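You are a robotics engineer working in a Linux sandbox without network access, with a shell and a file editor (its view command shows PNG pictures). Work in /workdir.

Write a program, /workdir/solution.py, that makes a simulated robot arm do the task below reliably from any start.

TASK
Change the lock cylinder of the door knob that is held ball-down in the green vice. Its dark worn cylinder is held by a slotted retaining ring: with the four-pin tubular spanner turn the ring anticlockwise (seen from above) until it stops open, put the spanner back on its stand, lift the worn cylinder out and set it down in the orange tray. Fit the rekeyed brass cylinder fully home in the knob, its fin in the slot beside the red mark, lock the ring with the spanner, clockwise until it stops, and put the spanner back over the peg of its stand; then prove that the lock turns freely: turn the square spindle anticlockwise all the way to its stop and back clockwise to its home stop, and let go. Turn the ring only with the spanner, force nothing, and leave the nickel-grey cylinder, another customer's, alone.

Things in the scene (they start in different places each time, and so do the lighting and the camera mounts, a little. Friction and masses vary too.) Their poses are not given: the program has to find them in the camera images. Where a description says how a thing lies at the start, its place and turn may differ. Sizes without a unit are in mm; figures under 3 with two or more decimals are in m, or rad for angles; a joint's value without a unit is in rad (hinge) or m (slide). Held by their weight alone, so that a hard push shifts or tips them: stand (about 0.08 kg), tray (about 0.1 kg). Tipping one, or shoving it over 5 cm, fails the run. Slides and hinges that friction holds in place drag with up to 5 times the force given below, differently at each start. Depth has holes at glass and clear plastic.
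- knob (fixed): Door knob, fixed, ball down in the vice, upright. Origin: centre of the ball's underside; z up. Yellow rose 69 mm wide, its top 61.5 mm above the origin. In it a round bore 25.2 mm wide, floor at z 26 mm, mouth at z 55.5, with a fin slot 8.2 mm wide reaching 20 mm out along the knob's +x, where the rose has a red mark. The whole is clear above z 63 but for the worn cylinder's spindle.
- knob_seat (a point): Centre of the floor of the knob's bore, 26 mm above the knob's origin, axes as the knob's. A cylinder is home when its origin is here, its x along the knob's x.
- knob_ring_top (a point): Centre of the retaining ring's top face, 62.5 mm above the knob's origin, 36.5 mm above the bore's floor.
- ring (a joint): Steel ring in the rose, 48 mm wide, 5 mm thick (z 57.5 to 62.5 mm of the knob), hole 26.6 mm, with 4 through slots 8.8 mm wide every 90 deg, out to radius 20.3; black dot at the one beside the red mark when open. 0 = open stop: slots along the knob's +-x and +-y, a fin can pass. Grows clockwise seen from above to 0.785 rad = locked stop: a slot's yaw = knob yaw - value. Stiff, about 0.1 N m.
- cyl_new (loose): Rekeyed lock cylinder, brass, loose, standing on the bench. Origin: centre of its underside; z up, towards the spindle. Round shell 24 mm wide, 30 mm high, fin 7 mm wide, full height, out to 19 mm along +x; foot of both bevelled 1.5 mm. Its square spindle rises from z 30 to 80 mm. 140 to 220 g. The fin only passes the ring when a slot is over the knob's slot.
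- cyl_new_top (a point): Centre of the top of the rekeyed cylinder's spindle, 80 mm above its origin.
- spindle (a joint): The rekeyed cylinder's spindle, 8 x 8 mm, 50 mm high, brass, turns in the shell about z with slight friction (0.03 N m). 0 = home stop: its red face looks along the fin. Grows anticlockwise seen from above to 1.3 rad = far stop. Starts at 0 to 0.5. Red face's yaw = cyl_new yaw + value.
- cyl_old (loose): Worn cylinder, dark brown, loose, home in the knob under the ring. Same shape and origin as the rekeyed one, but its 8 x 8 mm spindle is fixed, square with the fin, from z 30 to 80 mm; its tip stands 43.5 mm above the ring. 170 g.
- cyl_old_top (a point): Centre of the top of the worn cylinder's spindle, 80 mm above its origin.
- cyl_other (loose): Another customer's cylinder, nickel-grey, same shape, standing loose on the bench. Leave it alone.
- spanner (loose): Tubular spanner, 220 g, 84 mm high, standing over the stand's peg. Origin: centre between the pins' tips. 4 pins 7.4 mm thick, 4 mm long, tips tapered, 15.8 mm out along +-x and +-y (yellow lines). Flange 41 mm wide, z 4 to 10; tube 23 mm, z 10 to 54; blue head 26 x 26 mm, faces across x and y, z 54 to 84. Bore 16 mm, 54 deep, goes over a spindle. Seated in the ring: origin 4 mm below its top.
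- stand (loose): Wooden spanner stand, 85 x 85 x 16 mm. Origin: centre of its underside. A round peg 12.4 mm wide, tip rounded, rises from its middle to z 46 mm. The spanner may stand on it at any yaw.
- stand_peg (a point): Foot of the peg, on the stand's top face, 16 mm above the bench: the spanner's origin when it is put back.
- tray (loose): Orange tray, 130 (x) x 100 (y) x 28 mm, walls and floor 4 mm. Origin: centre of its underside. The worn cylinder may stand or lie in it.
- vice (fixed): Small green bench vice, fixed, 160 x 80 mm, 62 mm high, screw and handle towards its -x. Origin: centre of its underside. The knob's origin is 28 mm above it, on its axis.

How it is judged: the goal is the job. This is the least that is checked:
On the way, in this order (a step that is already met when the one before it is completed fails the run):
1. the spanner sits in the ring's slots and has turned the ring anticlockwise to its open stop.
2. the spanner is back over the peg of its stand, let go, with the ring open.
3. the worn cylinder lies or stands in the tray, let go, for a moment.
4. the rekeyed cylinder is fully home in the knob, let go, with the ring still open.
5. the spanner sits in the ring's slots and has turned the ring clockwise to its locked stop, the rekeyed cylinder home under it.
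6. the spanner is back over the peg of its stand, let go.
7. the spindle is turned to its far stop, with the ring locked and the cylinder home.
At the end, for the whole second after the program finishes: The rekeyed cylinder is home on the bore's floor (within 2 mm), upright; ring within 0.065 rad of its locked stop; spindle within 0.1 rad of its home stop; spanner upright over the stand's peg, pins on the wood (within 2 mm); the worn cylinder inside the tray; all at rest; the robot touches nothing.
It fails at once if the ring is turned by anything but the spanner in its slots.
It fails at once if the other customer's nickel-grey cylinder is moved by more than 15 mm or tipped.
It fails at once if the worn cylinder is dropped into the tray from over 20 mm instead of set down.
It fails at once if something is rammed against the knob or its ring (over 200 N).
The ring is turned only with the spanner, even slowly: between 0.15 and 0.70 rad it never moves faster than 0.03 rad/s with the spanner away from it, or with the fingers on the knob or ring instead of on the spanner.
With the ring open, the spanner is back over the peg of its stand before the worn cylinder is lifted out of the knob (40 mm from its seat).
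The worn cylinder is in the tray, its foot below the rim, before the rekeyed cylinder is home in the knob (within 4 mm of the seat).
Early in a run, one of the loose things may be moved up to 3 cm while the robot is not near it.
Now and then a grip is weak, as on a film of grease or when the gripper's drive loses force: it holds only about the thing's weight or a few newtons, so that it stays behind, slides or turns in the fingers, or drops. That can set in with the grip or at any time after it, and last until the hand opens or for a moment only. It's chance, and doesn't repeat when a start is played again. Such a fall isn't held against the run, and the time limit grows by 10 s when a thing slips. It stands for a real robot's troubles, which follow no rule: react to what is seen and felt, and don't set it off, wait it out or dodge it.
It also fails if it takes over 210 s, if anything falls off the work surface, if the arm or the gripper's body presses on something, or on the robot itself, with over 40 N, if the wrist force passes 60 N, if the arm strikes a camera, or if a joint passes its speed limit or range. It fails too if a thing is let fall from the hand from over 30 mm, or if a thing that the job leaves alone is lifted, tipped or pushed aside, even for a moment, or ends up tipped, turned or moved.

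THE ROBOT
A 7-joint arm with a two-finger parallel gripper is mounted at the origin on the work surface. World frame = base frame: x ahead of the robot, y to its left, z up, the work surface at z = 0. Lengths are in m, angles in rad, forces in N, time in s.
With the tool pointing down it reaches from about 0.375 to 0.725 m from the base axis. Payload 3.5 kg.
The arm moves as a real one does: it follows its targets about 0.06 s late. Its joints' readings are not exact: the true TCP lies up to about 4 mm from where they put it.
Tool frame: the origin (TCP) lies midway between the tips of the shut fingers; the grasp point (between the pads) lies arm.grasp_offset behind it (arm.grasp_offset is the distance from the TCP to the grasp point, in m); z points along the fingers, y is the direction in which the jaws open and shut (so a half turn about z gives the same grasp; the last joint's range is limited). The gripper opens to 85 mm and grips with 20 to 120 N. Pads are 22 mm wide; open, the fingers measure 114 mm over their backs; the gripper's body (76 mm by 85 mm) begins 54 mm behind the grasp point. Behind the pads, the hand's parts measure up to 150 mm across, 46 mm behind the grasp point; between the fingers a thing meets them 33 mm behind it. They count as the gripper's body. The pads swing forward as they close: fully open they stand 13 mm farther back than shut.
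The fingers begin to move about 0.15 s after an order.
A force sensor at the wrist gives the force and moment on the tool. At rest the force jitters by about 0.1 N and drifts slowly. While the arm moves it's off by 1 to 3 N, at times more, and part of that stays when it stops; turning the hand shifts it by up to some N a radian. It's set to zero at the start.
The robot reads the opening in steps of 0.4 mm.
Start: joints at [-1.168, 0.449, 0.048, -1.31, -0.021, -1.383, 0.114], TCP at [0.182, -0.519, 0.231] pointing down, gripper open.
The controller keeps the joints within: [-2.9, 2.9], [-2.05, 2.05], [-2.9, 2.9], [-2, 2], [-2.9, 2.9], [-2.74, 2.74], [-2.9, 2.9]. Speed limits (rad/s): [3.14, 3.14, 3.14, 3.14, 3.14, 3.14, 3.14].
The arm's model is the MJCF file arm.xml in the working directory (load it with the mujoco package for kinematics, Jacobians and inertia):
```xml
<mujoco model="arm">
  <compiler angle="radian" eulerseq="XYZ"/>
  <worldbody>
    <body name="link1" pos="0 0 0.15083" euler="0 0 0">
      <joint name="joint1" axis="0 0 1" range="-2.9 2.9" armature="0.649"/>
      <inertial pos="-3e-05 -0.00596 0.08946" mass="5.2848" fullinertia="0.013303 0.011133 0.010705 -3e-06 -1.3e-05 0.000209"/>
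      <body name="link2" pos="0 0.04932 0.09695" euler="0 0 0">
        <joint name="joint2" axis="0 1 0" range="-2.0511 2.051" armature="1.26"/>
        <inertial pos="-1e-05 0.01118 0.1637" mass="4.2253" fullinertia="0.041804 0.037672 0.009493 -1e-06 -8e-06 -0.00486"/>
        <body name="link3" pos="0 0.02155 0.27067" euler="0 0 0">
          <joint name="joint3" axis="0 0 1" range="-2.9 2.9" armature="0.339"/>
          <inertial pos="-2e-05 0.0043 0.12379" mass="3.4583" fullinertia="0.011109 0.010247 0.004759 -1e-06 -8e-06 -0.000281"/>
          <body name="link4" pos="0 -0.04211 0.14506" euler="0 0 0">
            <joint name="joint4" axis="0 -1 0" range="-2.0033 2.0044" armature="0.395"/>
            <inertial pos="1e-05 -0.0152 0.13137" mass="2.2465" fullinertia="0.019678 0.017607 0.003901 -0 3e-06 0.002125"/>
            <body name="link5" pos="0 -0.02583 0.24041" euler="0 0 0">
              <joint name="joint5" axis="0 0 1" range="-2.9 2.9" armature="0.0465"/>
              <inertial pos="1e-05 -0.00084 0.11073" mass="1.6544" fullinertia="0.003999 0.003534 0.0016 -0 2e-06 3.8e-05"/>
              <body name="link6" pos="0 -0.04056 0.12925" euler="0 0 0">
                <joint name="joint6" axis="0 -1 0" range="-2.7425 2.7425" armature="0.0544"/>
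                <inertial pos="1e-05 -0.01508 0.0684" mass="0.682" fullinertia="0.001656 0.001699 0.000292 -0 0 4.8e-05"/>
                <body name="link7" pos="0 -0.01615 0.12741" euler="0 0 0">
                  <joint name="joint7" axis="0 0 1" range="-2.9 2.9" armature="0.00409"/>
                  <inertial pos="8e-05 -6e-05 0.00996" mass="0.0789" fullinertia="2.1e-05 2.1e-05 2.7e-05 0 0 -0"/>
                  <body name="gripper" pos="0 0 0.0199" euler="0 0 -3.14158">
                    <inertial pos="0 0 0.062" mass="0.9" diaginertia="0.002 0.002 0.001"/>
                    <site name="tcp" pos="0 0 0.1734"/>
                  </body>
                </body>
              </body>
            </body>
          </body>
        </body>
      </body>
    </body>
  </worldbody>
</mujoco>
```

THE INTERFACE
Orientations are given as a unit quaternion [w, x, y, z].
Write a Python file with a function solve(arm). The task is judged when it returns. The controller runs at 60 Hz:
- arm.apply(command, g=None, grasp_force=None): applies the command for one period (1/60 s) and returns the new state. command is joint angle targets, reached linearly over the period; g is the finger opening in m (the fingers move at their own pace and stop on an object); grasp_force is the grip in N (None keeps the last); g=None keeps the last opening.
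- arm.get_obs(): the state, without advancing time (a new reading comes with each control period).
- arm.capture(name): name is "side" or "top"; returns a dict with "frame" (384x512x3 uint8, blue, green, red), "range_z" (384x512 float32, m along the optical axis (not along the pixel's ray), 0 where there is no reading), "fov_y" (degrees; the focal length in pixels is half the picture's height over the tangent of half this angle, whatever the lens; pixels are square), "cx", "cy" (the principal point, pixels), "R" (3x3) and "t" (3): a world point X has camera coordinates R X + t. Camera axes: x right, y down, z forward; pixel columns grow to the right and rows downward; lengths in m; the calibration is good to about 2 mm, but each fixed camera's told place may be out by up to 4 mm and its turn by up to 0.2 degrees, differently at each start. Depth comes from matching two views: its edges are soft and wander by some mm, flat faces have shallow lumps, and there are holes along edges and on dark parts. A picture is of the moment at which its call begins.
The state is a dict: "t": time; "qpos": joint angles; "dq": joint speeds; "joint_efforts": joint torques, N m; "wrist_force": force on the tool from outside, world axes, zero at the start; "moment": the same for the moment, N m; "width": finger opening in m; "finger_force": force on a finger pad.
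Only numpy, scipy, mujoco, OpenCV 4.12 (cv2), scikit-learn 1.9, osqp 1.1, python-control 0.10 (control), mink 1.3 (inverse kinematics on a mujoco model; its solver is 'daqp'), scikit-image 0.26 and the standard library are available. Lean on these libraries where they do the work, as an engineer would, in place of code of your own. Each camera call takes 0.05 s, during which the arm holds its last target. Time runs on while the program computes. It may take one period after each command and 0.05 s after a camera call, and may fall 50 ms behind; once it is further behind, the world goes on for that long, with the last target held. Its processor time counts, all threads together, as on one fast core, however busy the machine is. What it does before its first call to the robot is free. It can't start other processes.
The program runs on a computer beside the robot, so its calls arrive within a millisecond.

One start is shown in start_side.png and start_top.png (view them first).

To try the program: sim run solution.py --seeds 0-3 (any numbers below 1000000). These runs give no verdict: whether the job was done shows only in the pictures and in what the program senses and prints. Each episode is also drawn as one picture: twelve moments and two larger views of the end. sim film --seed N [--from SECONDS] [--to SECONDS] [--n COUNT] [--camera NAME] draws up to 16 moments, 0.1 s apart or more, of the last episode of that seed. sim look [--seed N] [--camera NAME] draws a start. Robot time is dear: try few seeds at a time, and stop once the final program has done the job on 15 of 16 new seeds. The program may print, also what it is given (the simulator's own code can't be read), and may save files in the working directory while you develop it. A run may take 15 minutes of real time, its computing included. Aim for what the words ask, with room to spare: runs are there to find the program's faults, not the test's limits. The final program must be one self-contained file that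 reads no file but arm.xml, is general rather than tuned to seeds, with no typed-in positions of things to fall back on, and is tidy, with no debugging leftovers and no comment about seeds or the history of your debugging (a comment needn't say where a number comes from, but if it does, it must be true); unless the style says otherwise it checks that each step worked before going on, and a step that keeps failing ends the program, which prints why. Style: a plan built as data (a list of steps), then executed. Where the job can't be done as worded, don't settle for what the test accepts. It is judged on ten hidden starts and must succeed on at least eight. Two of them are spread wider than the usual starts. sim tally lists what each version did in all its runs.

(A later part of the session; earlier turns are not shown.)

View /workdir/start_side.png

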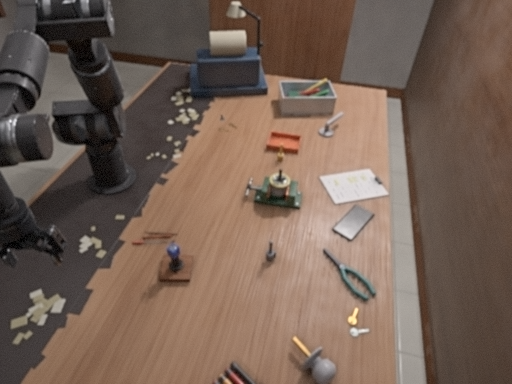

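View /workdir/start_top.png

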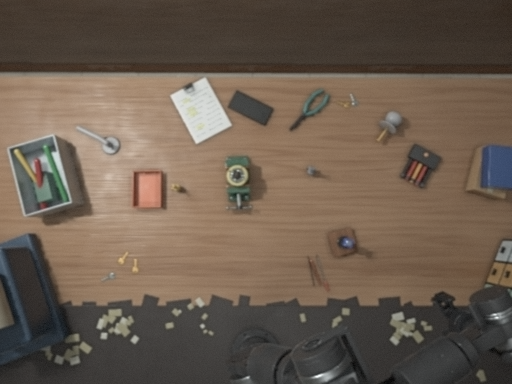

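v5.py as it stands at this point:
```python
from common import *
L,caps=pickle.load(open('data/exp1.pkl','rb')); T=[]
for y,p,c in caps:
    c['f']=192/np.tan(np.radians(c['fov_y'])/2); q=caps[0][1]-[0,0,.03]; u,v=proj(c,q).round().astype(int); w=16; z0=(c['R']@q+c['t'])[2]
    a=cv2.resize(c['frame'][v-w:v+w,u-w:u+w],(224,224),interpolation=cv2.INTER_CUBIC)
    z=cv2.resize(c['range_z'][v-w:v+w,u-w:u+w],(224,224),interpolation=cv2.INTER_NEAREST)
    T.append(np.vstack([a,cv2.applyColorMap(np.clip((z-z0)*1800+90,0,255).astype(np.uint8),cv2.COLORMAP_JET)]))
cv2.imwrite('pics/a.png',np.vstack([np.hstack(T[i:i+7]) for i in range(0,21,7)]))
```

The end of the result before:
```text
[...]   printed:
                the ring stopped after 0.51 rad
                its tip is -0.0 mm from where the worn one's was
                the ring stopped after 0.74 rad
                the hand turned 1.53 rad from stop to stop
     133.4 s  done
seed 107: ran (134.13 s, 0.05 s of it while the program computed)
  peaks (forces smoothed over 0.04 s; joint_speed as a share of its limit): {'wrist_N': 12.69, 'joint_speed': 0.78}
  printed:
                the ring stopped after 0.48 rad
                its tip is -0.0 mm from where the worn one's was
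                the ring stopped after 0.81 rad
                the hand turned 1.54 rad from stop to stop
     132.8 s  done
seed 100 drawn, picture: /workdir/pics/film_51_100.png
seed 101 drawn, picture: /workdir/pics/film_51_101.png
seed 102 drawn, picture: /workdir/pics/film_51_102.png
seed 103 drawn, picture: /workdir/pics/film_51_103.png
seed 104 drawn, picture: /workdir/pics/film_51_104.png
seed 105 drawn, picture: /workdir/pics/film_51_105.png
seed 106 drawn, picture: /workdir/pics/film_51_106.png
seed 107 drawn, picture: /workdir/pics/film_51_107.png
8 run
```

```bash
cd /workdir; sim run solution.py --seeds 108-115 > f2.log; grep -v -E " s  (find|feel|take|seat|open|put|set it|fit|lock|prove)" f2.log; python3 - <<'E'
import re,cv2,numpy as np
P=re.findall(r'picture: (\S+)',open('f1.log').read()+open('f2.log').read())
T=[cv2.resize(cv2.imread(p)[760:1100,730:1070],None,fx=1.35,fy=1.35,interpolation=cv2.INTER_CUBIC) for p in P]
cv2.imwrite('pics/a.png',np.vstack([np.hstack(T[i:i+4]) for i in range(0,16,4)]))
E
```

View /workdir/pics/a.png

```text
seed 108: ran (126.97 s, 0.05 s of it while the program computed)
  peaks (forces smoothed over 0.04 s; joint_speed as a share of its limit): {'wrist_N': 12.6, 'joint_speed': 0.81}
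  printed:
                the ring stopped after 0.46 rad
                its tip is -0.1 mm from where the worn one's was
                the ring stopped after 0.74 rad
                the hand turned 1.55 rad from stop to stop
     125.7 s  done
seed 109: ran (137.52 s)
  peaks (forces smoothed over 0.04 s; joint_speed as a share of its limit): {'wrist_N': 11.23, 'joint_speed': 0.77}
  printed:
                the ring stopped after 0.61 rad
                its tip is -0.1 mm from where the worn one's was
                the ring stopped after 0.75 rad
                the hand turned 1.57 rad from stop to stop
     136.2 s  done
seed 110: ran (131.57 s, 0.07 s of it while the program computed)
  peaks (forces smoothed over 0.04 s; joint_speed as a share of its limit): {'wrist_N': 14.3, 'joint_speed': 0.8}
  printed:
                the ring stopped after 0.77 rad
                its tip is -0.1 mm from where the worn one's was
                the ring stopped after 0.76 rad
                the hand turned 1.57 rad from stop to stop
     130.3 s  done
seed 111: ran (128.82 s, 0.07 s of it while the program computed)
  peaks (forces smoothed over 0.04 s; joint_speed as a share of its limit): {'wrist_N': 15.17, 'joint_speed': 0.79}
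  printed:
                the ring stopped after 0.49 rad
                its tip is -0.0 mm from where the worn one's was
                the ring stopped after 0.76 rad
                the hand turned 1.56 rad from stop to stop
     127.5 s  done
seed 112: ran (136.17 s, 0.13 s of it while the program computed)
  peaks (forces smoothed over 0.04 s; joint_speed as a share of its limit): {'wrist_N': 12.58, 'joint_speed': 0.76}
  printed:
                the ring stopped after 0.42 rad
                its tip is -0.0 mm from where the worn one's was
                the grip is weak: gripping anew
                the ring stopped after 0.75 rad
                the hand turned 1.54 rad from stop to stop
     134.9 s  done
seed 113: ran (132.3 s, 0.07 s of it while the program computed)
  peaks (forces smoothed over 0.04 s; joint_speed as a share of its limit): {'wrist_N': 11.14, 'joint_speed': 0.81}
  printed:
                the ring stopped after 0.66 rad
                the grip is weak: gripping anew
                its tip is -0.0 mm from where the worn one's was
                the ring stopped after 0.75 rad
                the hand turned 1.54 rad from stop to stop
     131.0 s  done
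seed 114: ran (154.43 s, 0.13 s of it while the program computed)
  peaks (forces smoothed over 0.04 s; joint_speed as a share of its limit): {'wrist_N': 13.05, 'joint_speed': 0.75}
  printed:
      33.1 s  failed: the fingers do not find its flats
                the ring stopped after 0.54 rad
                its tip is +0.0 mm from where the worn one's was
                the ring stopped after 0.78 rad
                the hand turned 1.55 rad from stop to stop
     153.1 s  done
seed 115: ran (126.9 s)
  peaks (forces smoothed over 0.04 s; joint_speed as a share of its limit): {'wrist_N': 14.64, 'joint_speed': 0.8}
  printed:
                the ring stopped after 0.68 rad
                its tip is -0.1 mm from where the worn one's was
                the ring stopped after 0.75 rad
                the hand turned 1.56 rad from stop to stop
     125.6 s  done
seed 108 drawn, picture: /workdir/pics/film_59_108.png
seed 109 drawn, picture: /workdir/pics/film_59_109.png
seed 110 drawn, picture: /workdir/pics/film_59_110.png
seed 111 drawn, picture: /workdir/pics/film_59_111.png
seed 112 drawn, picture: /workdir/pics/film_59_112.png
seed 113 drawn, picture: /workdir/pics/film_59_113.png
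seed 114 drawn, picture: /workdir/pics/film_59_114.png
seed 115 drawn, picture: /workdir/pics/film_59_115.png
8 run
```

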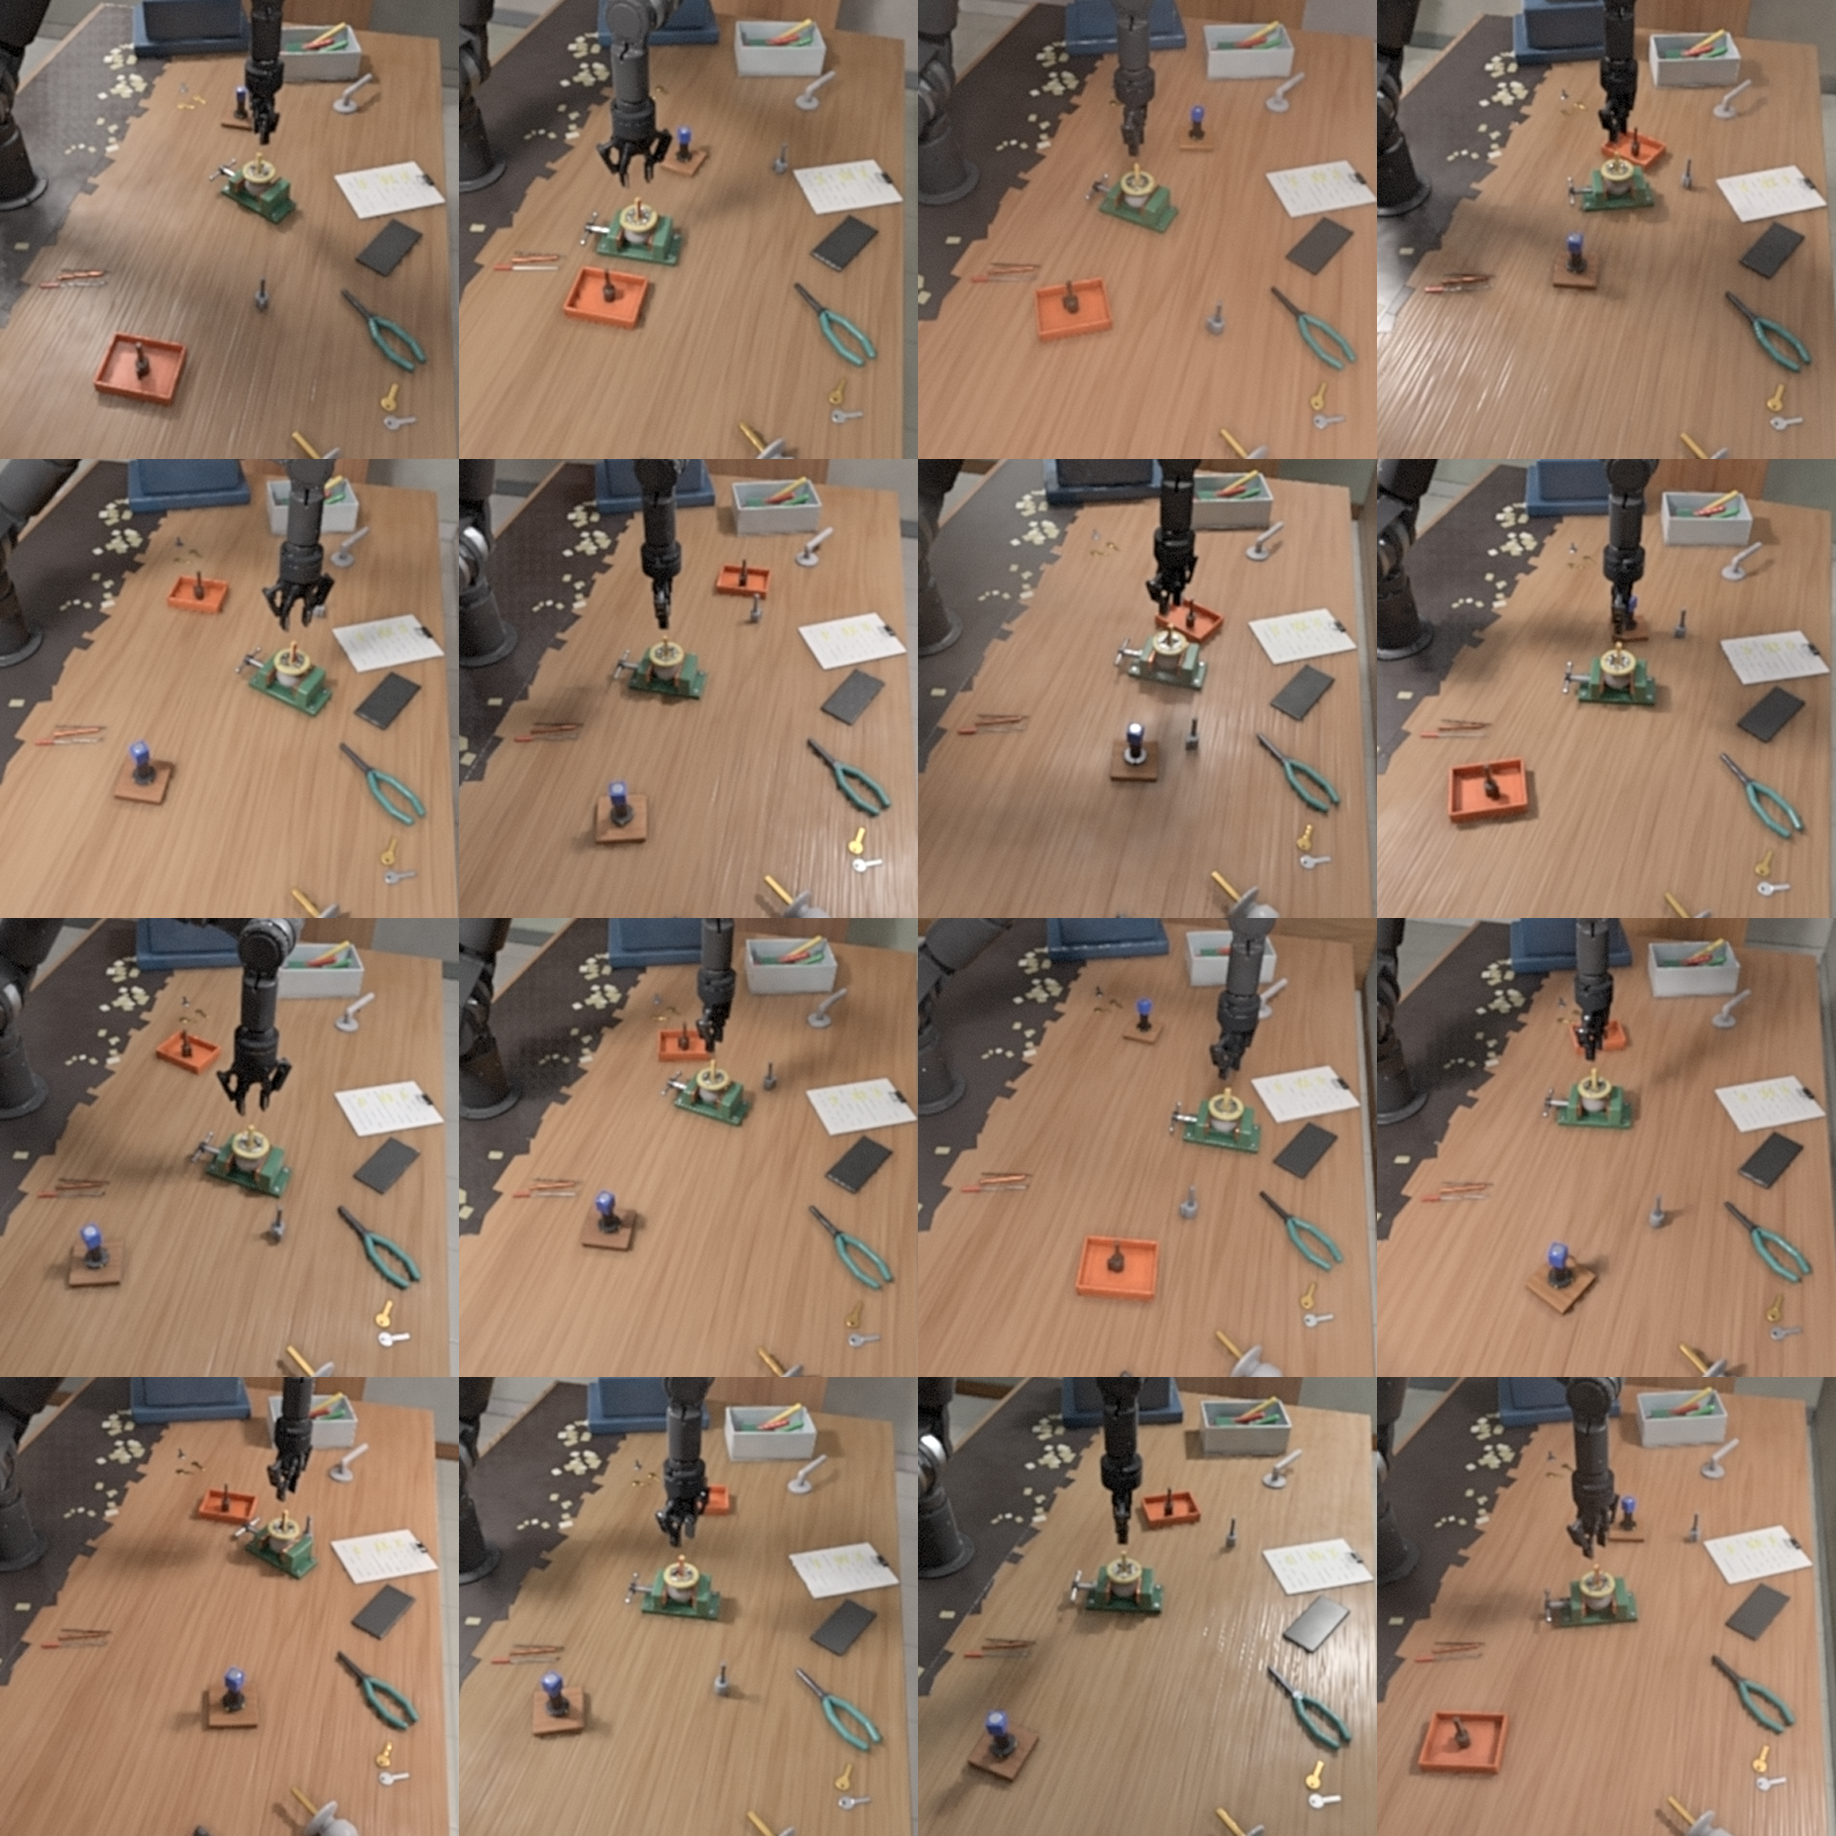

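```bash
cd /workdir; sim tally; grep -n -i -E "DBG|seed|pickle|inject|[^.f] open\(" solution.py; grep -n -E "^(import|from)|from_xml" solution.py; python3 -m py_compile solution.py && echo ok
```

```text
version 1, grab.py: 4 runs, on seeds 0-3; peak wrist force 0 N, highest fall 0 mm, largest shift of a thing to be left alone 0 mm
version 2, grab.py: 20 runs, on seeds 4-23; peak wrist force 0 N, highest fall 0 mm, largest shift of a thing to be left alone 0 mm
version 3, exp1.py: 1 runs, on seeds 0; peak wrist force 12 N, highest fall 0 mm, largest shift of a thing to be left alone 0 mm
version 4, exp2.py: 1 runs, on seeds 0; peak wrist force 1 N, highest fall 0 mm, largest shift of a thing to be left alone 0 mm
version 5, dev.py: 2 runs, on seeds 0-1; peak wrist force 15 N, highest fall 0 mm, largest shift of a thing to be left alone 0 mm
version 6, dev.py: 4 runs, on seeds 2-5; peak wrist force 14 N, highest fall 0 mm, largest shift of a thing to be left alone 0 mm
version 7, dev.py: 3 runs, on seeds 0,3-4; peak wrist force 22 N, highest fall 146 mm, largest shift of a thing to be left alone 0 mm
version 8, dev.py: 4 runs, on seeds 3-4,6-7; peak wrist force 14 N, highest fall 135 mm, largest shift of a thing to be left alone 0 mm
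version 9, dev.py: 4 runs, on seeds 8-11; peak wrist force 22 N, highest fall 136 mm, largest shift of a thing to be left alone 0 mm
version 10, solution.py as it stands: 16 runs, on seeds 100-115; peak wrist force 15 N, highest fall 0 mm, largest shift of a thing to be left alone 0 mm
8:from collections import Counter, deque, namedtuple
9:from contextlib import suppress
11:import cv2
12:import mink
13:import mujoco
14:import numpy as np
15:from scipy import ndimage
362:        self.model = mujoco.MjModel.from_xml_path("arm.xml")
ok
```

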